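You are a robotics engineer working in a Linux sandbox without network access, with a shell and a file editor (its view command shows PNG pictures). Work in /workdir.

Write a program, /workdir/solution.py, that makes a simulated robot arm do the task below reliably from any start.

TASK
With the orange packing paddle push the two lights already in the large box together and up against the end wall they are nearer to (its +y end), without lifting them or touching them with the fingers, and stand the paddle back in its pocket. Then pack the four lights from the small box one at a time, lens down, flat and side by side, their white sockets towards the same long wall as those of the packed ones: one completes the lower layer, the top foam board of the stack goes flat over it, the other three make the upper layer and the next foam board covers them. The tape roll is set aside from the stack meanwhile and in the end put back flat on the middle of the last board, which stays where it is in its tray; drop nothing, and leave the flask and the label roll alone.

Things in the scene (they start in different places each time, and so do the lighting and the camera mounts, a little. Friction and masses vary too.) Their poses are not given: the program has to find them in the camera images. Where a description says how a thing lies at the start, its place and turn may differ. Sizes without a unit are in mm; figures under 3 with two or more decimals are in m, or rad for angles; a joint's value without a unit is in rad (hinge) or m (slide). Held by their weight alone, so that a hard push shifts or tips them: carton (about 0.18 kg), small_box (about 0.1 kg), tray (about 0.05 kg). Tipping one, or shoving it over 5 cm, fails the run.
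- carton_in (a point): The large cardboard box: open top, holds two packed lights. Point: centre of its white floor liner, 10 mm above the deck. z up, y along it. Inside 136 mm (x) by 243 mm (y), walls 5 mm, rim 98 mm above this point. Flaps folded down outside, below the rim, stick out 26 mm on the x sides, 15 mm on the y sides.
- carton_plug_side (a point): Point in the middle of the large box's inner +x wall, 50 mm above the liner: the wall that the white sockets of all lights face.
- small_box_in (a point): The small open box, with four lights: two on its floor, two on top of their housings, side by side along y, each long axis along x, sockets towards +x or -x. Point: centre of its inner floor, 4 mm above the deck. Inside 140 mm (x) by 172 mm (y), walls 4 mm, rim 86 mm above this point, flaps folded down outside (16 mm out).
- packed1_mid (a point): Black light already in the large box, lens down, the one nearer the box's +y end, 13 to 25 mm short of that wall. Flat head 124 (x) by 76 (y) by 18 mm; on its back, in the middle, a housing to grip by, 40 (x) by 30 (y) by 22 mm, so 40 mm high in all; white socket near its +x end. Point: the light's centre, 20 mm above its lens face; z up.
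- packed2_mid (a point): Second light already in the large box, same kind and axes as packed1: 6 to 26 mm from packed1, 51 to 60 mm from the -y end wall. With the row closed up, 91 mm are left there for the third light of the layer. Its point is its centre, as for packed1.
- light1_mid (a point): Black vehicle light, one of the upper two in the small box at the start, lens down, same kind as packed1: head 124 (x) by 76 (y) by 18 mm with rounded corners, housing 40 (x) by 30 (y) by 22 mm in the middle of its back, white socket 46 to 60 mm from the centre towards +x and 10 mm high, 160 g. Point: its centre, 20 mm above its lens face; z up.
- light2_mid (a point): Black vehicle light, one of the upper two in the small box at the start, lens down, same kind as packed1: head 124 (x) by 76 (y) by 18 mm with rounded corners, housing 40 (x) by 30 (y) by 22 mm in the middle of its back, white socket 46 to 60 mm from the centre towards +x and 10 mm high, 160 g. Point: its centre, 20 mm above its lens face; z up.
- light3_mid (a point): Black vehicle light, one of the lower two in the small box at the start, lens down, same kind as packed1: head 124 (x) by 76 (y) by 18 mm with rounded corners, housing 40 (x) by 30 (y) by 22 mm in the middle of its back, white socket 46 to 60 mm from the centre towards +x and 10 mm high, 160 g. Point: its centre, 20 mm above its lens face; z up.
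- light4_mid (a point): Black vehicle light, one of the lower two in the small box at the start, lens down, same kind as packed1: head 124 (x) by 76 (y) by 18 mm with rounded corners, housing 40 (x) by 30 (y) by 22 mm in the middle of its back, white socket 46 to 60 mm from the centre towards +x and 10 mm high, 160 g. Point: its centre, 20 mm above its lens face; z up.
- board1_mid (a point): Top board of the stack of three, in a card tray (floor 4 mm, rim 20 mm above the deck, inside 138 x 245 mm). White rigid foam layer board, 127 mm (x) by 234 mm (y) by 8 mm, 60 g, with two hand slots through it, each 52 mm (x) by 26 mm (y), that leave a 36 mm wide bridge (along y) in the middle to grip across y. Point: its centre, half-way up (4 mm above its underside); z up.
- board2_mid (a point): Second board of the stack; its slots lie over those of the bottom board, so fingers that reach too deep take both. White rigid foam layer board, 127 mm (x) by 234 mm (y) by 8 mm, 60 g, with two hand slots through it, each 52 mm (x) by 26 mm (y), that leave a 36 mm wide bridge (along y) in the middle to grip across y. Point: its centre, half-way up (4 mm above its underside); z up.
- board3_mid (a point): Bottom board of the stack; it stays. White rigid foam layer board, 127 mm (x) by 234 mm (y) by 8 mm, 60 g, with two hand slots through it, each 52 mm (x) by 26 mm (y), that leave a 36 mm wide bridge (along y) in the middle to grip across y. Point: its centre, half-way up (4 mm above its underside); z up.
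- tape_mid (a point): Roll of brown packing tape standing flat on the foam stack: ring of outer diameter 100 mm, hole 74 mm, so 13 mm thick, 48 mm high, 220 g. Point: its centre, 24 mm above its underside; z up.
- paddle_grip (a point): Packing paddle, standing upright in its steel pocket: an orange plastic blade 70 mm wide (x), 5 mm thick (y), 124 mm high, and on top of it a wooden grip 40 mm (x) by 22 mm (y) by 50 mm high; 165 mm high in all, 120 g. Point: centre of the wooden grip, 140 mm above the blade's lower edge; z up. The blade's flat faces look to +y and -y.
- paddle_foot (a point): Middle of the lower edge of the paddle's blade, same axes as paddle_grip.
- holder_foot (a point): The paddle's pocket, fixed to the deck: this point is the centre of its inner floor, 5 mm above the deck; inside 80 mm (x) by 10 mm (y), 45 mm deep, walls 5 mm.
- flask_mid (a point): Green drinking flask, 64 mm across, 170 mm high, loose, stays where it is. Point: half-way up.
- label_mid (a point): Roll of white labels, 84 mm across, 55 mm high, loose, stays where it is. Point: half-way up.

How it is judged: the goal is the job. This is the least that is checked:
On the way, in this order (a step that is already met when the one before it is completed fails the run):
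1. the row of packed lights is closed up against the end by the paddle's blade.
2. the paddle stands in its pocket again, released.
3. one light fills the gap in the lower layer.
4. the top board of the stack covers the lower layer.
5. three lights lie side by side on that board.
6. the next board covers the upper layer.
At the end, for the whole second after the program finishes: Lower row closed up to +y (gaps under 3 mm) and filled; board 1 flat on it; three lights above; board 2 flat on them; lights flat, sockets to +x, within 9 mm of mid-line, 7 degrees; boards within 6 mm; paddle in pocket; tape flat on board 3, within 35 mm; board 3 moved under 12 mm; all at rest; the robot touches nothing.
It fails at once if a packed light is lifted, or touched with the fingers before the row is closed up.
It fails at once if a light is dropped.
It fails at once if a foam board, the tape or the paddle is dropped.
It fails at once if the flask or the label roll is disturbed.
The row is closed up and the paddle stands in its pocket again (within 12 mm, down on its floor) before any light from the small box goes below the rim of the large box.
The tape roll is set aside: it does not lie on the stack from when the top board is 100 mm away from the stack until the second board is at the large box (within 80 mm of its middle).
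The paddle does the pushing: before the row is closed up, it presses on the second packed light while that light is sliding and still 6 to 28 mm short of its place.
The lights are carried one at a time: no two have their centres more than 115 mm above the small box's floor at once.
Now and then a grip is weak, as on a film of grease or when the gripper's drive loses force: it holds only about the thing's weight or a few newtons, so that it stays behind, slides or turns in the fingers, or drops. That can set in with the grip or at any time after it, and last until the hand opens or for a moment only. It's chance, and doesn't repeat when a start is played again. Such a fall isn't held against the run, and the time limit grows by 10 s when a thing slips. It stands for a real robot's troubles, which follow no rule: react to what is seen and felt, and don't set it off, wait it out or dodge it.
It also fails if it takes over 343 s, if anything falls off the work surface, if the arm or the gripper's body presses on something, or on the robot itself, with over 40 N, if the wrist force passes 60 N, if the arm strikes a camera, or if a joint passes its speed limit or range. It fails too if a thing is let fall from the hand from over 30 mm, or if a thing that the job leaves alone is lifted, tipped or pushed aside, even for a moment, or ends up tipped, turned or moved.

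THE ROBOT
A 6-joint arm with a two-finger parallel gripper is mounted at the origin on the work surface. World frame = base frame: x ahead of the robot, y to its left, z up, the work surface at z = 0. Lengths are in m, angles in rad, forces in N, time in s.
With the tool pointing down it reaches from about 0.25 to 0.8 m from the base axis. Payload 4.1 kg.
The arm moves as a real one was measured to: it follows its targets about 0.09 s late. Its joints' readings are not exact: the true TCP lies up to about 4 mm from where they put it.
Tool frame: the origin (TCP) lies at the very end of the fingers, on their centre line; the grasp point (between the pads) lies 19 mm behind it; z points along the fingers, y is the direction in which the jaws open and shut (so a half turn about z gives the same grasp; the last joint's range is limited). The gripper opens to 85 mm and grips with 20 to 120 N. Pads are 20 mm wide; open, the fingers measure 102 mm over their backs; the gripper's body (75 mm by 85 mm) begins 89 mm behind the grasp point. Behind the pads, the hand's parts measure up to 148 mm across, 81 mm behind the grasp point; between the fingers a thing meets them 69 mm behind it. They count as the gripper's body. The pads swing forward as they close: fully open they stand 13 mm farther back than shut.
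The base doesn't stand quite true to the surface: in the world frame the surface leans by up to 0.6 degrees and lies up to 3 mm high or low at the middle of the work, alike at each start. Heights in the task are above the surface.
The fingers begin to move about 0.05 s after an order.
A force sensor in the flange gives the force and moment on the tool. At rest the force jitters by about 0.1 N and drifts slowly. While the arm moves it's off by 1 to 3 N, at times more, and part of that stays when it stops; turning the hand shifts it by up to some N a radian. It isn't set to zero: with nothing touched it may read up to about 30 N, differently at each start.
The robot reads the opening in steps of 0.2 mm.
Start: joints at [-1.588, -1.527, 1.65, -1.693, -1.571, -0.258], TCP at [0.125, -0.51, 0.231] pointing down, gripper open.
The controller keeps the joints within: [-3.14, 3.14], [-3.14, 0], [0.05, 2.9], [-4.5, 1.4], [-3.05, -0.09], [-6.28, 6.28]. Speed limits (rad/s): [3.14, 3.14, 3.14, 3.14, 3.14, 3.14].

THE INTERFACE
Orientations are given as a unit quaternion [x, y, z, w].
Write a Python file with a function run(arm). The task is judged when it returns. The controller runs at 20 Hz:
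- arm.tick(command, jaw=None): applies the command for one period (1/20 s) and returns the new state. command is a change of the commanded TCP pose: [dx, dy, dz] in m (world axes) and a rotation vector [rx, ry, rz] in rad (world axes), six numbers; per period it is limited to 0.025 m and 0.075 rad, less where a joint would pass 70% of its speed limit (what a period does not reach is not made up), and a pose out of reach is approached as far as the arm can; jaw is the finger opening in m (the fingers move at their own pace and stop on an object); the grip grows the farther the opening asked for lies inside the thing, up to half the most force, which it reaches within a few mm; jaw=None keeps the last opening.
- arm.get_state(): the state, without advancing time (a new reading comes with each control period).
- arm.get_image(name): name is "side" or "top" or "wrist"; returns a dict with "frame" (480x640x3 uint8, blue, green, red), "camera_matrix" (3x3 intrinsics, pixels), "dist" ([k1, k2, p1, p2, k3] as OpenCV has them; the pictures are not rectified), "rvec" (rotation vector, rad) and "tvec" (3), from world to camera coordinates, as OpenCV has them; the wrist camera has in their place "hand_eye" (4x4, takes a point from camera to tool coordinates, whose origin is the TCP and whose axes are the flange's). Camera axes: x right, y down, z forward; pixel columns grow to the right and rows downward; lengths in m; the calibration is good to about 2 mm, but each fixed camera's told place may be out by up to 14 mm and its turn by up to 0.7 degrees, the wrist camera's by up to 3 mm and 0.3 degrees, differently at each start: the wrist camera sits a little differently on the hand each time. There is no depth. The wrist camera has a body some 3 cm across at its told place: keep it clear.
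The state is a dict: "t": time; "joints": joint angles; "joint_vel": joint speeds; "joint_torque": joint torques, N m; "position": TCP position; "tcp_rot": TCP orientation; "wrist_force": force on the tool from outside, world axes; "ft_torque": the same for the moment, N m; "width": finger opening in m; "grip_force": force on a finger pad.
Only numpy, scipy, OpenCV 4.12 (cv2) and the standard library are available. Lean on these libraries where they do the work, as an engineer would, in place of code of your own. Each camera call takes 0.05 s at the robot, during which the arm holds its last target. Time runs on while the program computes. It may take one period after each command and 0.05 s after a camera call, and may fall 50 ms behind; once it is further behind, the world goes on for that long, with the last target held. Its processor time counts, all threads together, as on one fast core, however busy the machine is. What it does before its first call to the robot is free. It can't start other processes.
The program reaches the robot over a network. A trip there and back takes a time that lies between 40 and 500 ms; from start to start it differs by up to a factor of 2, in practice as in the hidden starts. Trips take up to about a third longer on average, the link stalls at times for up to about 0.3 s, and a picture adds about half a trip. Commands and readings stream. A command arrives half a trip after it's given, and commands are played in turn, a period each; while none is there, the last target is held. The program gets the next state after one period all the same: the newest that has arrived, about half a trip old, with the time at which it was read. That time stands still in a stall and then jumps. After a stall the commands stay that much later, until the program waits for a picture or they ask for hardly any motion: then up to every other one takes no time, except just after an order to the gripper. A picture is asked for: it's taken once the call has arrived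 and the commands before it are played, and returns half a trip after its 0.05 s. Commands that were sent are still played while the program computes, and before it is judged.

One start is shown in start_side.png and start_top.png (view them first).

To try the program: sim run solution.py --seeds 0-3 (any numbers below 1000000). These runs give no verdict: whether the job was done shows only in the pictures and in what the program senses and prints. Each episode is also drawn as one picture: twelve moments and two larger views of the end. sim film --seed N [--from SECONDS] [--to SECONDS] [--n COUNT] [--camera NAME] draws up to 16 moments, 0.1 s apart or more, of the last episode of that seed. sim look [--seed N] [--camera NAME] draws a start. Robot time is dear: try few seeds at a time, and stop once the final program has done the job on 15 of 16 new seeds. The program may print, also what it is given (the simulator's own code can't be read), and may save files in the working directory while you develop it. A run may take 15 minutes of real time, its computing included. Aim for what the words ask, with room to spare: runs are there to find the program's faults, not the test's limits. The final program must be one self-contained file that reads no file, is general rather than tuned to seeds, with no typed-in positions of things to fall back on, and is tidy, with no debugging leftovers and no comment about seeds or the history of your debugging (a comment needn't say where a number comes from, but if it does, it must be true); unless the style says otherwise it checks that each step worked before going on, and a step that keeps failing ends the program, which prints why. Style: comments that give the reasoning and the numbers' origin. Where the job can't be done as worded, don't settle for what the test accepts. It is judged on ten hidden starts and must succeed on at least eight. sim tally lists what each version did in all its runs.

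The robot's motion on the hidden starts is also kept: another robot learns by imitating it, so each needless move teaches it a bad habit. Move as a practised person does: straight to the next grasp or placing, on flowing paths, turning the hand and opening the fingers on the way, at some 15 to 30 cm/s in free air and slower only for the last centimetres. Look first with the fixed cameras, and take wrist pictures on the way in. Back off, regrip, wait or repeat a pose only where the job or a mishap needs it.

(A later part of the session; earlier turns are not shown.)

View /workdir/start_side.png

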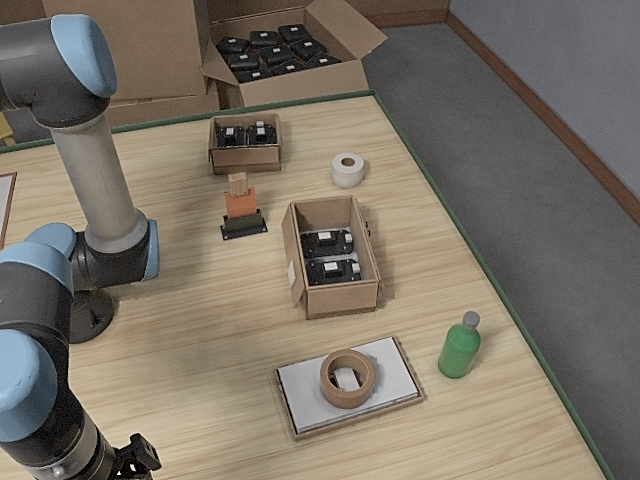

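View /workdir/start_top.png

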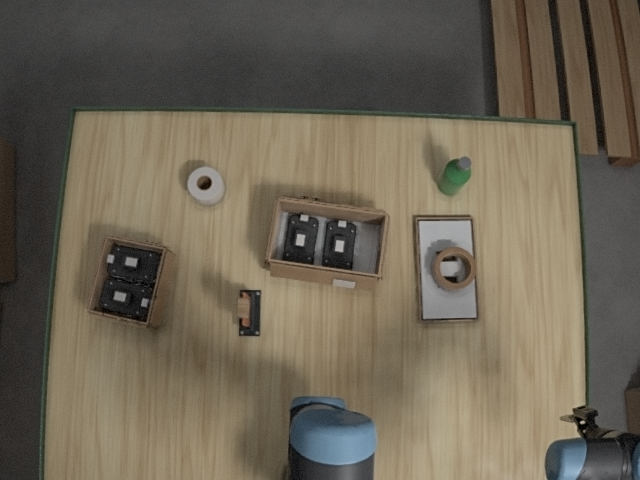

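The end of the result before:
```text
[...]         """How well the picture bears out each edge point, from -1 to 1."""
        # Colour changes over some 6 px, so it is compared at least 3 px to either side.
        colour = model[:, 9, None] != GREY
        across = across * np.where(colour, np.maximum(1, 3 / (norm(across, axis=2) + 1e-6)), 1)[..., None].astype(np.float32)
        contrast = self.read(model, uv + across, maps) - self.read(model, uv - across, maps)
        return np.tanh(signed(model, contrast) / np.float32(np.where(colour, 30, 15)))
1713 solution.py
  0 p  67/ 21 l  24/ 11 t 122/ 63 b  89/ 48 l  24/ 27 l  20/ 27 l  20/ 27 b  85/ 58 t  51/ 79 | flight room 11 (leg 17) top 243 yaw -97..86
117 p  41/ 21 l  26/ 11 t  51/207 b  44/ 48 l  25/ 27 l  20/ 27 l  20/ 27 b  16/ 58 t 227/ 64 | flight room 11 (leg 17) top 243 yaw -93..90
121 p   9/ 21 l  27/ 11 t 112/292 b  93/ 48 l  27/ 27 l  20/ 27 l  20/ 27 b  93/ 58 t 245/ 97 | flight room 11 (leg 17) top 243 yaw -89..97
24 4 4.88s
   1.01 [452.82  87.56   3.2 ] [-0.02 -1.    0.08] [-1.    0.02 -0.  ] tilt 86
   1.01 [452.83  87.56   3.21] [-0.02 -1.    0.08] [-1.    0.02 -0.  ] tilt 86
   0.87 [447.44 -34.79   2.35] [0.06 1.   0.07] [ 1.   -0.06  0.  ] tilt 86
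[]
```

```bash
cd /workdir && wc -l solution.py && sim run solution.py --seeds 200-203
```

```text
1713 solution.py
seed 200: ran (81.93 s, 0.33 s of it while the program computed)
  peaks (forces smoothed over 0.04 s; joint_speed as a share of its limit): {'wrist_N': 4.83, 'joint_speed': 0.51}
  printed:
    gaps in the row: 16.2 and 17.9 mm
    gaps in the row: 0.1 and -0.1 mm
    the paddle stands in its pocket
    the light lies 1.2 mm and 0.0 degrees from its place
    the tape is set aside
    the board lies 0.8 mm and 0.2 degrees from its place
    the light lies 0.8 mm and 0.2 degrees from its place
    the light lies 0.7 mm and 0.0 degrees from its place
    the light lies 1.3 mm and 0.2 degrees from its place
    the board lies 0.6 mm and 0.0 degrees from its place
    the tape lies 0.3 mm from the middle of the last board
    done
seed 201: ran (89.51 s, 0.52 s of it while the program computed)
  peaks (forces smoothed over 0.04 s; joint_speed as a share of its limit): {'wrist_N': 12.09, 'joint_speed': 0.49}
  printed:
    gaps in the row: 21.6 and 11.7 mm
    gaps in the row: 0.5 and -0.1 mm
    the paddle stands in its pocket
    the light lies 1.5 mm and 0.0 degrees from its place
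    the tape is set aside
    the board lies 0.8 mm and 0.1 degrees from its place
    the light has moved 4 mm and turned 0 degrees in the fingers
    setting the light down to grip it afresh
    the light has moved 5 mm and turned 0 degrees in the fingers
    setting the light down to grip it afresh
    the light lies 1.0 mm and 0.2 degrees from its place
    the light lies 1.4 mm and 0.1 degrees from its place
    the light lies 0.3 mm and 0.0 degrees from its place
    the grip on the board is weak: gripping again
    the board lies 1.2 mm and 0.0 degrees from its place
    the tape lies 0.1 mm from the middle of the last board
    done
seed 202: ran (84.17 s, 0.59 s of it while the program computed)
  peaks (forces smoothed over 0.04 s; joint_speed as a share of its limit): {'wrist_N': 14.74, 'joint_speed': 0.53}
  printed:
    gaps in the row: 17.5 and 18.6 mm
    gaps in the row: -0.1 and 0.0 mm
    the paddle stands in its pocket
    the light lies 0.9 mm and 0.1 degrees from its place
    the tape is set aside
    the board lies 0.7 mm and 0.2 degrees from its place
    the light lies 0.8 mm and 0.1 degrees from its place
    the light lies 1.1 mm and 0.2 degrees from its place
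    the light has moved 4 mm and turned 0 degrees in the fingers
    the light has moved 0 mm and turned 0 degrees in the fingers
    the light lies 0.6 mm and 0.0 degrees from its place
    the board has moved 1 mm and turned 0 degrees in the fingers
    setting the board down to grip it afresh
    the board lies 1.1 mm and 0.1 degrees from its place
    the tape lies 1.0 mm from the middle of the last board
    done
seed 203: ran (94.02 s, 0.67 s of it while the program computed)
  peaks (forces smoothed over 0.04 s; joint_speed as a share of its limit): {'wrist_N': 13.58, 'joint_speed': 0.5}
  printed:
    gaps in the row: 17.1 and 18.9 mm
    gaps in the row: -0.1 and 0.1 mm
    the paddle stands in its pocket
    the light has moved 1 mm and turned 1 degrees in the fingers
    setting the light down to grip it afresh
    the light lies 1.0 mm and 0.1 degrees from its place
    the tape is set aside
    the board lies 0.6 mm and 0.0 degrees from its place
    the light lies 0.9 mm and 0.1 degrees from its place
    the light lies 1.2 mm and 0.3 degrees from its place
    the light has moved 3 mm and turned 2 degrees in the fingers
    setting the light down to grip it afresh
    the light has moved 5 mm and turned 1 degrees in the fingers
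    setting the light down to grip it afresh
    the light lies 1.3 mm and 0.1 degrees from its place
    the board lies 0.7 mm and 0.1 degrees from its place
    the tape lies 3.0 mm from the middle of the last board
    done
seed 200 drawn, picture: /workdir/pics/film_104_200.png
seed 201 drawn, picture: /workdir/pics/film_104_201.png
seed 202 drawn, picture: /workdir/pics/film_104_202.png
seed 203 drawn, picture: /workdir/pics/film_104_203.png
4 run
```

View /workdir/pics/film_104_201.png

View /workdir/pics/film_104_203.png

```bash
cd /workdir && sed -n 1,600p solution.py
```

```bash
cd /workdir && sed -n 600,1150p solution.py
```

```bash
cd /workdir && sed -n 1150,1713p solution.py
```

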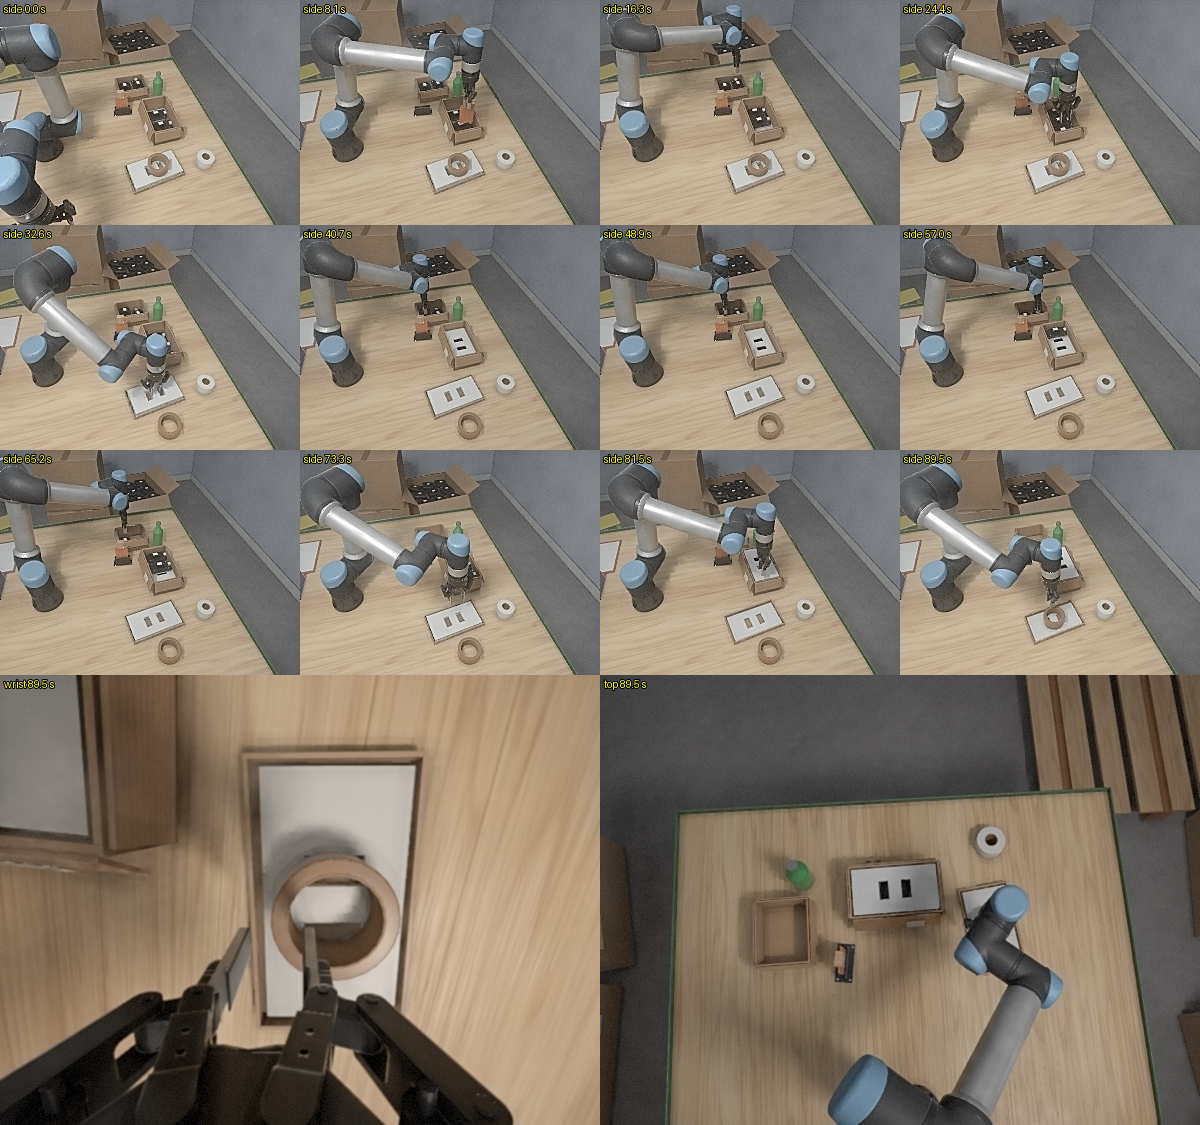

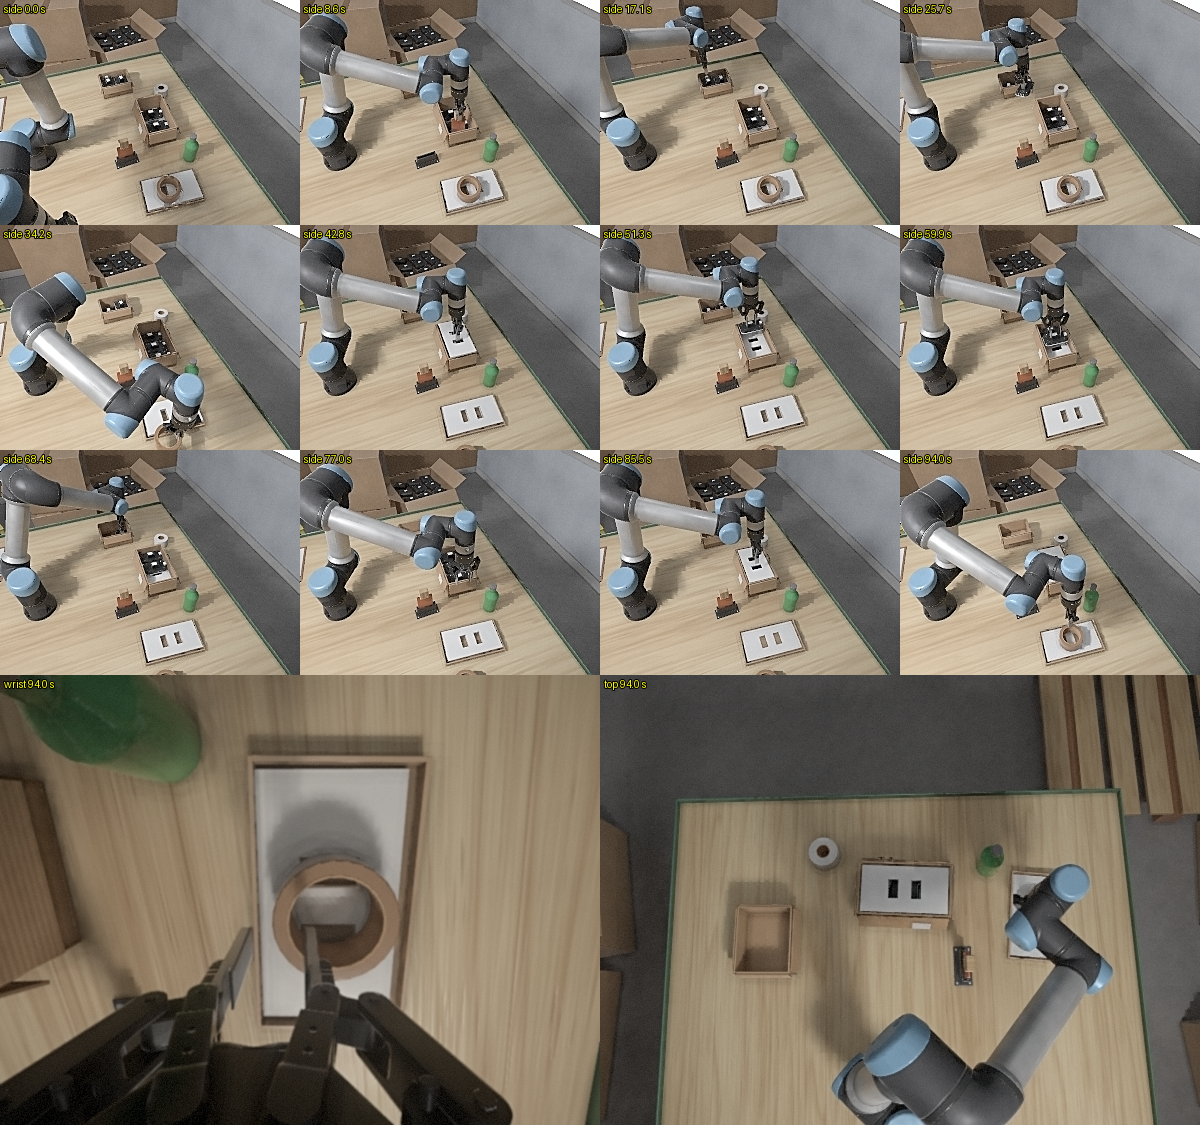

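```text
"""Closes up the row with the paddle, then packs four lights and two foam boards.

The top camera gives the rough layout. On the way in to each grasp and placing the wrist
camera fits edge models of the things, which locates them to about 1 mm relative to the
fingers. The gripper's readings show when a load slips; it is then measured again in the
hand, gripped afresh, or looked for where it fell.
"""
import cv2
import numpy as np
from numpy.linalg import inv, norm
from scipy.interpolate import BSpline
from scipy.spatial.transform import Rotation

cv2.setNumThreads(1)
MM = 1e-3
DEG = np.pi / 180


class Failure(Exception):
    """The job cannot go on."""


class Mishap(Exception):
    """A step went wrong in a way that another try may put right."""


class Slip(Mishap):
    """The grip has changed."""


class Bump(Mishap):
    """The hand or its load has met something."""


# ---------------------------------------------------------------------------------------
# Poses are 4x4 matrices in metres. A thing's origin is the middle of its underside (of the
# inner floor for the boxes and the pocket), with the axes of the task description.

def pose(x=0.0, y=0.0, z=0.0, yaw=0.0):
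    c, s = np.cos(yaw), np.sin(yaw)
    return np.array([[c, -s, 0, x], [s, c, 0, y], [0, 0, 1, z], [0, 0, 0, 1.0]])


def shift(x=0.0, y=0.0, z=0.0):
    """A translation given in mm."""
    return pose(x * MM, y * MM, z * MM)


def rigid(position, rotvec):
    T = np.eye(4)
    T[:3, :3] = cv2.Rodrigues(np.array(rotvec, float))[0]
    T[:3, 3] = position
    return T


def apply(T, points):
    return np.asarray(points, float) @ T[:3, :3].T + T[:3, 3]


def wrap(angle, period=2 * np.pi):
    return (angle + period / 2) % period - period / 2


def yaw_of(T):
    return np.arctan2(T[1, 0], T[0, 0])


def tilt_of(T):
    """The angle of the z axis from the vertical, in degrees."""
    return np.arccos(np.clip(T[2, 2], -1, 1)) / DEG


def level(T):
    return pose(*T[:3, 3], yaw_of(T))


def at_height(T, z):
    return pose(z=z - T[2, 3]) @ T


def offset(reference, T):
    """Where T lies in the reference's axes, in mm."""
    return (inv(reference) @ T)[:3, 3] / MM


def angle_between(A, B):
    return norm(cv2.Rodrigues(A[:3, :3].T @ B[:3, :3])[0]) / DEG


def corners(xs, ys, zs):
    """All combinations of coordinates given in mm, as points."""
    return np.array([(x, y, z) for x in xs for y in ys for z in zs], float) * MM


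def best(options):
    """Of (thing, score) pairs the one with the highest score."""
    return max(options, key=lambda option: option[1])


# ---------------------------------------------------------------------------------------
# Edge models. A row holds a point on an edge, the edge's direction, the direction into the
# face, the picture channel that shows the edge, whether the face is the higher (+1) or lower
# (-1) side in that channel or may be either (0), and the range of viewpoints for which the
# row counts. Sizes are given in mm.

GREY, WARM, RED = range(3)
ANY_VIEW = (-99, 99)


def line(a, b, inward, channel, sign, step):
    a, b = np.array(a, float), np.array(b, float)
    n = max(2, round(norm(b - a) / step))
    points = a + np.outer((np.arange(n) + 0.5) / n, b - a)
    return np.c_[points * MM, np.tile([*(b - a) / norm(b - a), *inward, channel, sign, *ANY_VIEW], (n, 1))]


def rectangle(size, z, channel, sign, step, centre=(0, 0), corner=2):
    (hx, hy), (cx, cy) = np.divide(size, 2), centre
    sides = []
    for s in (-1, 1):
        x, y = cx + s * hx, cy + s * hy
        sides += [line((x, cy - hy + corner, z), (x, cy + hy - corner, z), (-s, 0, 0), channel, sign, step),
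                  line((cx - hx + corner, y, z), (cx + hx - corner, y, z), (0, -s, 0), channel, sign, step)]
    return np.vstack(sides)


def circle(diameter, z, channel, sign, n, centre=(0, 0)):
    a = np.arange(n) * 2 * np.pi / n
    out = np.c_[np.cos(a), np.sin(a), np.zeros(n)]
    return np.c_[(out * diameter / 2 + [*centre, z]) * MM, np.cross([0, 0, 1], out), -out,
                 np.tile([channel, sign, *ANY_VIEW], (n, 1))]


def block_edges(low, high, eye, step, outline=(GREY, 0)):
    """Those edges of a block that border a face turned towards the eye. The ones that make
    its outline show in the channel and with the sign given."""
    bounds, edges = np.array([low, high], float), []
    for along, (i, j) in enumerate(((1, 2), (0, 2), (0, 1))):
        for m, n in ((0, 0), (0, 1), (1, 0), (1, 1)):
            ends, outward = bounds.copy(), np.zeros(3)
            ends[:, i], ends[:, j], outward[i], outward[j] = bounds[m, i], bounds[n, j], 2 * m - 1, 2 * n - 1
            facing = outward * (eye - ends[0])
            if facing.max() > 0:
                ends[:, along] += (1, -1)
                inward = -outward * np.eye(3)[j if facing[i] > facing[j] else i]
                look = (GREY, 0) if facing.min() == 0 else outline
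                edges.append(line(*ends, inward, *look, min(step, np.ptp(ends[:, along]) / 8)))
    return np.vstack(edges)


def seen_from(side, model, margin=0.0):
    """Edges that count only when the camera is on the face's side of them (+1) or beyond
    them (-1), by more than the margin, a share of the camera's height."""
    return np.c_[model[:, :11], np.tile([margin, 99] if side > 0 else [-99, -margin], (len(model), 1))]


def moved_model(model, T):
    return np.c_[apply(T, model[:, :3]), model[:, 3:6] @ T[:3, :3].T, model[:, 6:9] @ T[:3, :3].T, model[:, 9:]]


def signed(model, contrast):
    sign = np.float32(model[:, 10:11])
    return np.where(sign == 0, np.abs(contrast), sign * contrast)


def four(x, y):
    return [(x, y), (x, -y), (-x, y), (-x, -y)]


# The light's label, screws and socket width, the pocket's plate and bolts and the outline of
# the pads are not in the task description: they were measured in wrist pictures.
LABEL = shift(-4, 0, 40.3)
LIGHT = np.vstack([moved_model(rectangle((26.3, 18.3), 0, GREY, 1, 2.5), LABEL),
                   rectangle((14, 18.2), 28, GREY, 1, 2.5, (53, 0)),
                   *[circle(4, 20.8, GREY, 1, 8, c) for c in four(40, 26)]])
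# Next to the rim lies a darker inner wall or, seen from outside, the contents in any shade.
CARTON = np.vstack([seen_from(1, rectangle((136, 243), 98, GREY, -1, 7), 0.03),
                    seen_from(-1, rectangle((136, 243), 98, GREY, 0, 7)),
                    rectangle((146, 253), 98, GREY, 1, 14)])
# Where a board's side is in sight, it and the boards below blend into the white top.
SLOTS = np.vstack([rectangle((52, 26), 8, GREY, -1, 5, (0, y)) for y in (-31, 31)])
BOARD = np.vstack([seen_from(1, rectangle((127.2, 234.2), 8, GREY, 1, 6, corner=4), 0.15), SLOTS])
# The blur of colour makes the tape's top look about 2 mm smaller than it is.
TAPE = np.vstack([seen_from(1, circle(98, 48, RED, 1, 48)), seen_from(-1, circle(100, 0, RED, 1, 48)),
                  circle(74, 48, GREY, 0, 48)])
ROLL = circle(84, 55, WARM, -1, 36)
POCKET = np.vstack([seen_from(1, rectangle((110, 50), -2.5, GREY, -1, 3)),
                    seen_from(-1, rectangle((110, 50), -5, GREY, -1, 3)),
                    *[circle(8, -1, GREY, 1, 8, c) for c in four(47, 17.5)]])


def carton_in_colour(floor):
    """The carton with its colourless contents, whose white floor is at that height. Colour is
    too blurred to measure by, but it tells the rim from the flaps' edges beside it."""
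    return np.vstack([CARTON, seen_from(1, rectangle((136, 243), floor, WARM, -1, 8)),
                      seen_from(-1, rectangle((136, 243), 98, WARM, -1, 4))])


def pad_recess(width):
    """How far the fingertips stand behind the TCP at an opening, both in mm. The pads swing
    on an arc, level with the TCP when shut and 13 mm back when fully open."""
    return 57.2 - np.sqrt(57.5 ** 2 - (width / 2 - 5.7) ** 2)


def pads_model(width):
    tip, edges = -pad_recess(width), []
    for s in (-1, 1):
        inner, outer = s * (width / 2 + 0.15), s * (width / 2 + 6.85)
        edges += [line((9.7, inner + s, tip), (9.7, outer - s, tip), (-1, 0, 0), GREY, -1, 0.7),
                  line((9.7, outer, tip - 1), (9.7, outer, tip - 17), (0, -s, 0), GREY, -1, 1.5),
                  line((8.5, inner, tip), (-8.5, inner, tip), (0, s, 0), GREY, -1, 1.5),
                  line((-9.7, inner, tip - 1), (-9.7, inner, tip - 33), (0, s, 0), GREY, -1, 2)]
    return np.vstack(edges)


def hand_blocks(width):
    """Blocks around the links, the pads and the fingers' backs, in tool axes."""
    half, tip = width / 2, -pad_recess(width)
    blocks = [corners((-20, 20), (-75, 75), (tip - 100, -135))]
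    for s in (-1, 1):
        blocks += [corners((-20, 20), (s * (half - 1), s * 80), (tip - 86, -135)),
                   corners((-11, 11), (s * (half - 1), s * (half + 9)), (tip + 1, tip - 86)),
                   corners((-8, 8), (s * half, s * (half + 18)), (tip - 30, tip - 86))]
    return blocks


def hand_points(width):
    """Points on the outside of the fingers, links, body, wrist and camera, in tool axes."""
    def across(half):
        return np.linspace(-half, half, 5)

    return np.vstack([corners((-10, 10), across(width / 2 + 8), (0, -20)),
                      corners((-10, 10), across(width / 2 + 16), (-40, -62)),
                      corners((-20, 20), across(width / 2 + 32), (-85,)),
                      corners((-38, 0, 38), across(74), (-115,)), corners((-50, 50), across(50), (-190, -290)),
                      corners((64, 94), (0, 30), (-172,))])


# ---------------------------------------------------------------------------------------
# Pictures

GAMMA = 2.2
# Sigmas of the fits, in mm and degrees along and about the thing's own axes.
ON_DECK = (5, 5, 0.1, 0.1, 0.1, 5)          # the height is taken as known
FIRST_SIGHT = (5, 5, 3, 0.4, 0.4, 3)
SEEN_BEFORE = (3, 3, 0.3, 0.1, 0.1, 1)
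FREE = (3, 3, 3, 4, 4, 3)


class View:
    """One picture and the pose of the camera that took it."""

    def __init__(self, shot, camera):
        self.frame, self.camera = shot["frame"], camera
        self.K, self.dist = np.array(shot["camera_matrix"], float), np.array(shot["dist"], float)
        b, g, r = cv2.split(self.frame.astype(np.float32))
        grey = 0.114 * b + 0.587 * g + 0.299 * r
        # Colour is divided by brightness, so that shade and glints hardly change it. The
        # factors give the three channels edges of like strength.
        self.maps = np.stack([grey, 200 * (r - b) / (grey + 30), 400 * (r - g) / (grey + 30)])
        self.clear = np.zeros(grey.shape, np.uint8)
        self.clear[4:-4, 4:-4] = 1

    def orange(self, least=78):
        """The mask of the paddle's colour. Most of a picture is wood; cardboard in shade is up to
        about 70 redder, the blade 90 to 140, but only 35 where it glints."""
        red = cv2.blur(self.maps[RED], (3, 3))
        return (red > np.median(red[::8, ::8]) + least) & self.clear

    def project(self, points):
        """OpenCV's lens model, without the derivatives that make cv2.projectPoints slow."""
        local = apply(inv(self.camera), points)
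        # Far outside the picture the polynomial would fold points back in.
        x, y = (np.clip(local[..., k] / np.maximum(local[..., 2], 0.01), -1, 1) for k in (0, 1))
        (k1, k2, p1, p2, k3), r2 = self.dist, x * x + y * y
        gain = 1 + r2 * (k1 + r2 * (k2 + r2 * k3)) + 2 * (p1 * y + p2 * x)
        return np.stack([x * gain + p2 * r2, y * gain + p1 * r2], axis=-1) * np.diag(self.K)[:2] + self.K[:2, 2]

    def scale(self, points):
        """Pixels per metre at those points."""
        return self.K[0, 0] / norm(np.mean(points, axis=0) - self.camera[:3, 3])

    def slide(self, T, z):
        """T moved along the line of sight to the height z."""
        eye = self.camera[:3, 3]
        return pose(*eye + (T[:3, 3] - eye) * (z - eye[2]) / (T[2, 3] - eye[2]), yaw_of(T))

    def outline(self, points):
        mask = np.zeros_like(self.clear)
        cv2.fillConvexPoly(mask, cv2.convexHull(self.project(points).round().astype(np.int32)), 1)
        return mask

    def block(self, points):
        """Marks what a convex body hides."""
        self.clear[self.outline(points) > 0] = 0

    def strike_out(self, model, T):
        """Marks edges that are accounted for."""
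        for uv in self.project(apply(T, model[:, :3])).round().astype(int):
            cv2.circle(self.clear, uv, 4, 0, -1)

    def visible(self, model, T, mask=None):
        mask = self.clear if mask is None else self.clear & mask
        uv = np.float32(self.project(apply(T, model[:, :3])))
        in_sight = cv2.remap(mask, uv[None], None, cv2.INTER_NEAREST)[0] > 0
        to_camera = (inv(T) @ self.camera)[:3, 3] - model[:, :3]
        side = np.sum(to_camera * model[:, 6:9], axis=1) / np.maximum(np.abs(to_camera[:, 2]), 0.02)
        return model[in_sight & (side > model[:, 11]) & (side <= model[:, 12])]

    def plan(self, T, size, cell):
        """The three channels and the mask of what is in clear sight, resampled on the xy plane
        of T, and the map from cells to the world. Sizes in mm."""
        w, h, cell = round(size[0] / cell), round(size[1] / cell), cell * MM
        to_world = T[:, [0, 1, 3]] @ [[cell, 0, -cell * (w - 1) / 2], [0, cell, -cell * (h - 1) / 2], [0, 0, 1]]
        H = (inv(self.camera) @ to_world)[:3]
        uv = cv2.initUndistortRectifyMap(self.K, self.dist, inv(H), np.eye(3), (w, h), cv2.CV_32FC2)[0]
        return [cv2.remap(m, uv, None, cv2.INTER_LINEAR) for m in (*self.maps, self.clear)], to_world[:3]

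    def edges(self, model, T):
        """Pixel places of the model's points and unit normals that point into the faces."""
        points, turn = apply(T, model[:, :3]), T[:3, :3].T * MM
        uv, along, inward = self.project([points, points + model[:, 3:6] @ turn, points + model[:, 6:9] @ turn])
        normal = (along - uv)[:, ::-1] * [1, -1]
        normal *= np.where(np.sum(normal * (inward - uv), axis=1, keepdims=True) < 0, -1, 1)
        return uv, normal / (norm(normal, axis=1, keepdims=True) + 1e-9)

    def blurred(self, pixels):
        return np.stack([cv2.GaussianBlur(m, (0, 0), pixels) for m in self.maps])

    def read(self, model, uv, maps):
        """Each row of uv read in the channel of its model point."""
        height, width = self.clear.shape
        u, v = np.float32(uv[..., 0]), np.float32(np.clip(uv[..., 1], 0, height - 1) + model[:, 9:10] * height)
        return cv2.remap(maps.reshape(-1, width), u, v, cv2.INTER_LINEAR, borderMode=cv2.BORDER_REPLICATE)

    def support(self, model, uv, across, maps):
        """How well the picture bears out each edge point, from -1 to 1."""
        # Colour changes over some 6 px, so it is compared at least 3 px to either side.
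        colour = model[:, 9, None] != GREY
        wider = np.where(colour, np.maximum(1, 3 / (norm(across, axis=2) + 1e-6)), 1)
        across = across * np.float32(wider[..., None])
        contrast = self.read(model, uv + across, maps) - self.read(model, uv - across, maps)
        return np.tanh(signed(model, contrast) / np.float32(np.where(colour, 30, 15)))

    def search(self, model, T, reach, turn=0, ends=(0,)):
        """The best match on a grid of places within reach (mm, or mm in x and y) of T and of
        turns about its z axis, up to turn (degrees) either side of each of the ends."""
        def spread(limit, step):
            return np.arange(-np.ceil(limit / step), np.ceil(limit / step) + 1) * step

        if len(model) < 12:
            return T
        points = apply(T, model[:, :3])
        reach = np.broadcast_to(reach, 2) * MM
        pitch = max(reach.max() / 10, 1.2 / self.scale(points))
        blur = 0.6 * pitch * self.scale(points)
        maps = self.blurred(blur)
        grid = np.array([(x, y) for x in spread(reach[0], pitch) for y in spread(reach[1], pitch)])
        slope = np.stack([self.project(points + T[:3, k] * MM) - self.project(points) for k in (0, 1)], 1) / MM
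        moves, matches = np.float32(grid @ slope), []
        for yaw in np.add.outer(ends, spread(turn * DEG, 2 * pitch / norm(model[:, :2], axis=1).max())).flat:
            uv, normal = np.float32(self.edges(model, T @ pose(yaw=yaw)))[:, :, None]
            score = self.support(model, uv + moves, 1.3 * blur * normal, maps).mean(axis=0)
            matches.append((T @ pose(*grid[score.argmax()], 0, yaw), score.max()))
        return best(matches)[0]

    def hunt(self, model, T, pivot, spread, blurs, count=2500):
        """Searches all six freedoms for a thing that has slipped or fallen: random poses within
        the spread (mm and degrees, along and about the pivot's axes) around T, of which the
        best are varied ever less while the picture is blurred (mm) ever less. Returns the
        best few that differ."""
        rng, spread = np.random.default_rng(0), np.array(spread, float)
        model = moved_model(model[::1 + len(model) // 110], inv(pivot) @ T)
        scale, radius = self.scale([pivot[:3, 3]]), norm(model[:, :3], axis=1).mean() / MM
        unit = np.r_[np.ones(3), np.full(3, 1 / (radius * DEG))]      # what moves the edges by about 1 mm
        trials = rng.uniform(-spread, spread, (3 * count, 6))
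        for blur in blurs:
            R = pivot[:3, :3] @ Rotation.from_euler("ZYX", trials[:, :2:-1] * DEG).as_matrix()
            t = apply(pivot, trials[:, :3] * MM)
            uv, ahead = (self.project((p @ R.transpose(0, 2, 1) + t[:, None]).transpose(1, 0, 2))
                         for p in (model[:, :3], model[:, :3] + model[:, 6:9] * MM))
            across = (ahead - uv) * (1.3 * blur * MM * scale / (norm(ahead - uv, axis=2, keepdims=True) + 1e-6))
            in_sight = cv2.remap(self.clear, np.float32(uv), None, cv2.INTER_NEAREST)
            score = (self.support(model, uv, across, self.blurred(0.7 * blur * MM * scale)) * in_sight).mean(axis=0)
            order = np.argsort(-score)[:count // 4]
            kept = order[:1]
            for k in order:
                if len(kept) < 30 and norm((trials[kept] - trials[k]) / unit, axis=1).min() > 1.5 * blur:
                    kept = np.append(kept, k)
            parents = trials[kept]
            noise = rng.normal(size=(count, 6)) * rng.uniform(0.2, 1.5, (count, 1)) * blur * unit
            trials = np.vstack([parents, np.clip(parents[np.arange(count) % len(kept)] + noise, -spread, spread)])
        return [pivot @ rigid(p[:3] * MM, Rotation.from_euler("ZYX", p[:2:-1] * DEG).as_rotvec()) @ inv(pivot) @ T
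                for p in parents[:5]]

    def measure(self, model, T, reach):
        """For each model point the strongest nearby edge: place, normal, strength, distance."""
        uv, normal = self.edges(model, T)
        steps = np.arange(-reach - 1, reach + 1.1, 0.5)
        profile = self.read(model, uv[:, None] + steps[:, None] * normal[:, None], self.maps)
        # The lens blurs light, not pixel values: with the gamma left in, bright faces would
        # measure about a pixel too wide.
        top = np.abs(profile).max(axis=1, keepdims=True) + 1
        profile = np.where(model[:, 9:10] == GREY, top / GAMMA * np.abs(profile / top) ** GAMMA, profile)
        slope = signed(model, cv2.GaussianBlur(profile[:, 2:] - profile[:, :-2], (7, 1), 1.3))
        before, here, after, steps = slope[:, :-2], slope[:, 1:-1], slope[:, 2:], steps[2:-2]
        peaks = np.maximum(here, 0) * (here >= before) * (here >= after)
        rows, k = np.arange(len(model)), np.argmax(np.sqrt(peaks) * np.exp(-0.5 * (steps / reach) ** 2), axis=1)
        a, b, c = before[rows, k], here[rows, k], after[rows, k]
        distance = steps[k] + 0.25 * np.clip((a - c) / np.minimum(a - 2 * b + c, -1e-6), -1, 1)
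        return uv + distance[:, None] * normal, normal, peaks[rows, k], distance

    def fit(self, model, T, sigma, reaches=(3, 2, 2), pivot=None):
        """The pose that puts the model on the picture's edges, and the share of its points
        that then lie on one. sigma says how far T may be out, in its own axes or the pivot's:
        what the picture does not show stays as it was."""
        if len(model) < 12:
            return T, 0.0
        pivot, sigma = T if pivot is None else pivot, np.multiply(sigma, [MM] * 3 + [DEG] * 3)
        from_pivot, d = inv(pivot) @ T, np.zeros(6)
        blur = np.where(model[:, 9] == GREY, 1.0, 2.0)

        def moved(by):
            return pivot @ rigid(*np.split(by * sigma, 2)) @ from_pivot

        for reach in reaches:
            found, normal, strength, _ = self.measure(model, moved(d), reach)
            uv = self.project([apply(moved(d + e), model[:, :3]) for e in np.vstack([np.zeros(6), 0.01 * np.eye(6)])])
            error = np.sum((uv - found) * normal, axis=2) * np.clip(strength / 6, 0, 1) / blur
            jacobian, change = (error[1:] - error[0]).T / 0.01, np.zeros(6)
            for _ in range(5):
                # Cauchy weights drop stray edges. Neighbouring points share their errors, so
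                # each counts as good to 0.7 px only.
                trust = 1 / np.hypot(1, (error[0] + jacobian @ change) * 3 / reach) / 0.7
                change = -np.linalg.lstsq(np.vstack([trust[:, None] * jacobian, np.eye(6)]),
                                          np.r_[trust * error[0], d], rcond=None)[0]
            d = d + change
        _, _, strength, distance = self.measure(model, moved(d), 3)
        return moved(d), np.mean((strength > 2.5 / blur) & (np.abs(distance) < blur))

    def locate(self, model, T, sigma, reach, turn=0, mask=None):
        """A search around T, then a fit."""
        T = self.search(self.visible(model, T, mask), T, reach, turn)
        return self.fit(self.visible(model, T, mask), T, sigma)


def disc(n):
    return cv2.getStructuringElement(cv2.MORPH_ELLIPSE, (n, n))


def blobs(mask, to_world):
    """The regions of a plan's mask, largest first: pose with x along the long side, and
    length and width in mm."""
    cell, found = norm(to_world[:, 0]) / MM, []
    for contour in cv2.findContours(mask.astype(np.uint8), cv2.RETR_CCOMP, cv2.CHAIN_APPROX_SIMPLE)[0]:
        if cv2.contourArea(contour, oriented=True) < -4:            # holes run the other way
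            centre, (a, b), angle = cv2.minAreaRect(contour)
            angle = angle * DEG + (np.pi / 2 if b > a else 0)
            axis = to_world[:2, :2] @ [np.cos(angle), np.sin(angle)]
            T = pose(*to_world @ [*centre, 1], np.arctan2(axis[1], axis[0]))
            found.append((T, (max(a, b) + 1) * cell, (min(a, b) + 1) * cell))
    return sorted(found, key=lambda blob: -blob[1] * blob[2])


def find_labels(view, centre, size, slack=0):
    """Small white patches the size of a light's label, give or take slack mm, in the plane of centre."""
    (grey, warm, _, clear), to_world = view.plan(centre, size, 2)
    raised = cv2.morphologyEx(grey, cv2.MORPH_TOPHAT, np.ones((17, 17), np.uint8))
    white = (raised > 25) & (raised > 0.6 * cv2.dilate(raised, np.ones((9, 9), np.uint8))) & (warm < 30)
    white = cv2.morphologyEx(white & clear, cv2.MORPH_OPEN, np.ones((4, 4), np.uint8))
    return [T for T, length, width in blobs(white, to_world)
            if abs(length - 28) < 8 + slack and abs(width - 19.5) < 6.5 + slack]


def find_lights(view, centre, size, sigma):
    """Level lights at about the height of centre, within an area of that size, best first."""
    lights = []
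    for label in find_labels(view, centre @ LABEL, size):
        # A label's outline gives its direction but roughly, and not which end has the socket.
        guess = view.search(moved_model(LIGHT, inv(LABEL)), label, 2, 15, (0, np.pi)) @ inv(LABEL)
        lights.append(view.fit(view.visible(LIGHT, guess), guess, sigma))
    return [T for T, quality in sorted(lights, key=lambda light: -light[1]) if quality > 0.7]


# ---------------------------------------------------------------------------------------
# The things that are carried

FLIP = np.diag([1.0, -1.0, -1.0, 1.0])      # the tool pointing down
HALF_TURN = pose(yaw=np.pi)


class Grasp:
    """The tool's pose in the thing's axes; the thing's width there, the opening on the way in
    and the squeeze that gives some 25 N (measured), in mm; and a cost if it is a makeshift."""

    def __init__(self, tool, width, opening, light_squeeze, cost=0.0):
        self.tool, self.width, self.opening, self.light_squeeze, self.cost = tool, width, opening, light_squeeze, cost


def pitched(point, yaw, pitch, depth):
    """The tool turned about its jaw axis through a point, with the TCP depth mm beyond it."""
    return point @ pose(yaw=yaw) @ FLIP @ rigid([0, 0, 0], [0, pitch * DEG, 0]) @ shift(z=depth)


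class Kind:
    """What is known about one kind of thing."""
    name, size, model = None, None, None
    good_fit = 0.6          # a share of edge points that only a true fit reaches
    flat = 2.5              # degrees; a smaller tilt is taken for an error of the fit

    def hulls(self):
        """Convex bodies around it, a little enlarged."""
        x, y, z = np.add(self.size, (5, 5, 0))
        return [corners((-x / 2, x / 2), (-y / 2, y / 2), (0, z))]

    def points(self):
        x, y = (np.linspace(-side / 2, side / 2, 2 + side // 25) for side in self.size[:2])
        return corners(x, y, (0,))

    def edges(self, view, T):
        return view.visible(self.model, T)

    def refine(self, view, T):
        for _ in range(2):
            T, quality = view.fit(self.edges(view, T), T, FREE)
        return T, quality

    def in_fingers(self, view, hand, grasp, expected, felt):
        """Where the load is. Between the pads it can slide and turn about the jaw axis, but do
        little else. felt says whether the gripper or the wrist has reported anything."""
        tool, loose = hand.measured(), (3, 0.7, 3, 0.7, 4, 0.7)
        model = self.edges(view, expected)
        fits = [view.fit(model, expected, loose if felt else (2, 0.7, 0.7, 0.7, 2, 0.7), pivot=tool)]
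        if felt or fits[0][1] < self.good_fit:
            # It can have slid by at most the length that the pads cover: search from the middle of that.
            half = abs(apply(inv(tool) @ expected, np.vstack(self.hulls()))[:, 2].min()) / MM / 2
            slid = tool @ shift(z=half) @ inv(tool) @ expected
            for T in view.hunt(model, slid, tool, (12, 0, half + 4, 0, 35, 0), (3, 2, 1.3, 0.8), 800):
                T, quality = view.fit(self.edges(view, T), T, loose, pivot=tool)
                fits.append((T, quality - (0.07 if felt else 0.2)))         # a far pose must fit clearly better
        seen, quality = best(fits)
        return seen if quality > self.good_fit else expected


class Light(Kind):
    name, size, model, good_fit = "light", (124, 76, 40), LIGHT, 0.7

    def grasps(self, askew):
        # Across the housing's 40 mm, so that the hand is narrow towards the boxes' end walls.
        opening, pitches = (58, range(-36, 37, 12)) if askew else (54, [0])
        return [Grasp(pitched(shift(z=32), yaw * DEG, pitch, 9 - abs(pitch) / 8), 40, opening, 1.5, abs(pitch))
                for yaw in (90, -90) for pitch in pitches]

    def find_near(self, view, T):
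        found = find_lights(view, T, (90, 80), FIRST_SIGHT)
        return found[0] if found else None

    def find_fallen(self, view, centre):
        for label in find_labels(view, at_height(centre, 70 * MM), (420, 420), 6):
            # The label lies somewhere on its line of sight: make that the pivot's z axis.
            sight = (view.camera - label)[:3, 3] / norm((view.camera - label)[:3, 3])
            pivot = rigid(label[:3, 3] + 20 * MM * sight, np.cross([0, 0, 1], sight)) @ pose(yaw=yaw_of(label))
            for end in (np.eye(4), HALF_TURN):
                T = pose(*pivot[:3, 3], yaw_of(label)) @ end @ inv(LABEL)
                yield from view.hunt(LIGHT, T, pivot, (3, 3, 70, 45, 45, 20), (3, 2, 1.3, 1), 1000)[:3]


class Board(Kind):
    name, size, model = "board", (127, 234, 8), BOARD

    def grasps(self, askew):
        # On the bridge the fingertips stand 1 mm behind the TCP: they reach 5 mm into the 8 mm.
        return [Grasp(pitched(shift(z=2), yaw, 0, 0), 36, 54, 2.0) for yaw in (0, np.pi)]

    def find_near(self, view, T):
        T, quality = view.locate(BOARD, T, FIRST_SIGHT, 10, 3)
        return T if quality > self.good_fit else None

    def find_fallen(self, view, centre):
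        model = np.vstack([rectangle((127, 234), 8, GREY, 1, 16), rectangle((127, 234), 8, WARM, -1, 20), SLOTS[::2]])
        for z in (25, 85):
            T = at_height(centre, z * MM)
            yield from view.hunt(model, T, T, (110, 110, 35, 30, 30, 90), (14, 10, 7, 5, 3, 2, 1.3))


class Tape(Kind):
    name, size, model, good_fit, flat = "tape", (100, 100, 48), TAPE, 0.55, 7

    def hulls(self):
        return [np.vstack([circle(105, z, GREY, 0, 16)[:, :3] for z in (0, 48)])]

    def points(self):
        return circle(100, 0, GREY, 0, 12)[:, :3]

    def grasps(self, askew):
        # The roll is wider than the hand opens, so its wall is pinched, anywhere around.
        return [Grasp(pitched(pose(yaw=around * DEG) @ shift(0, 43.5, 20), yaw, 0, 0), 14, 38, 3.1)
                for around in range(0, 360, 15) for yaw in (0, np.pi)]

    def find_near(self, view, T):
```

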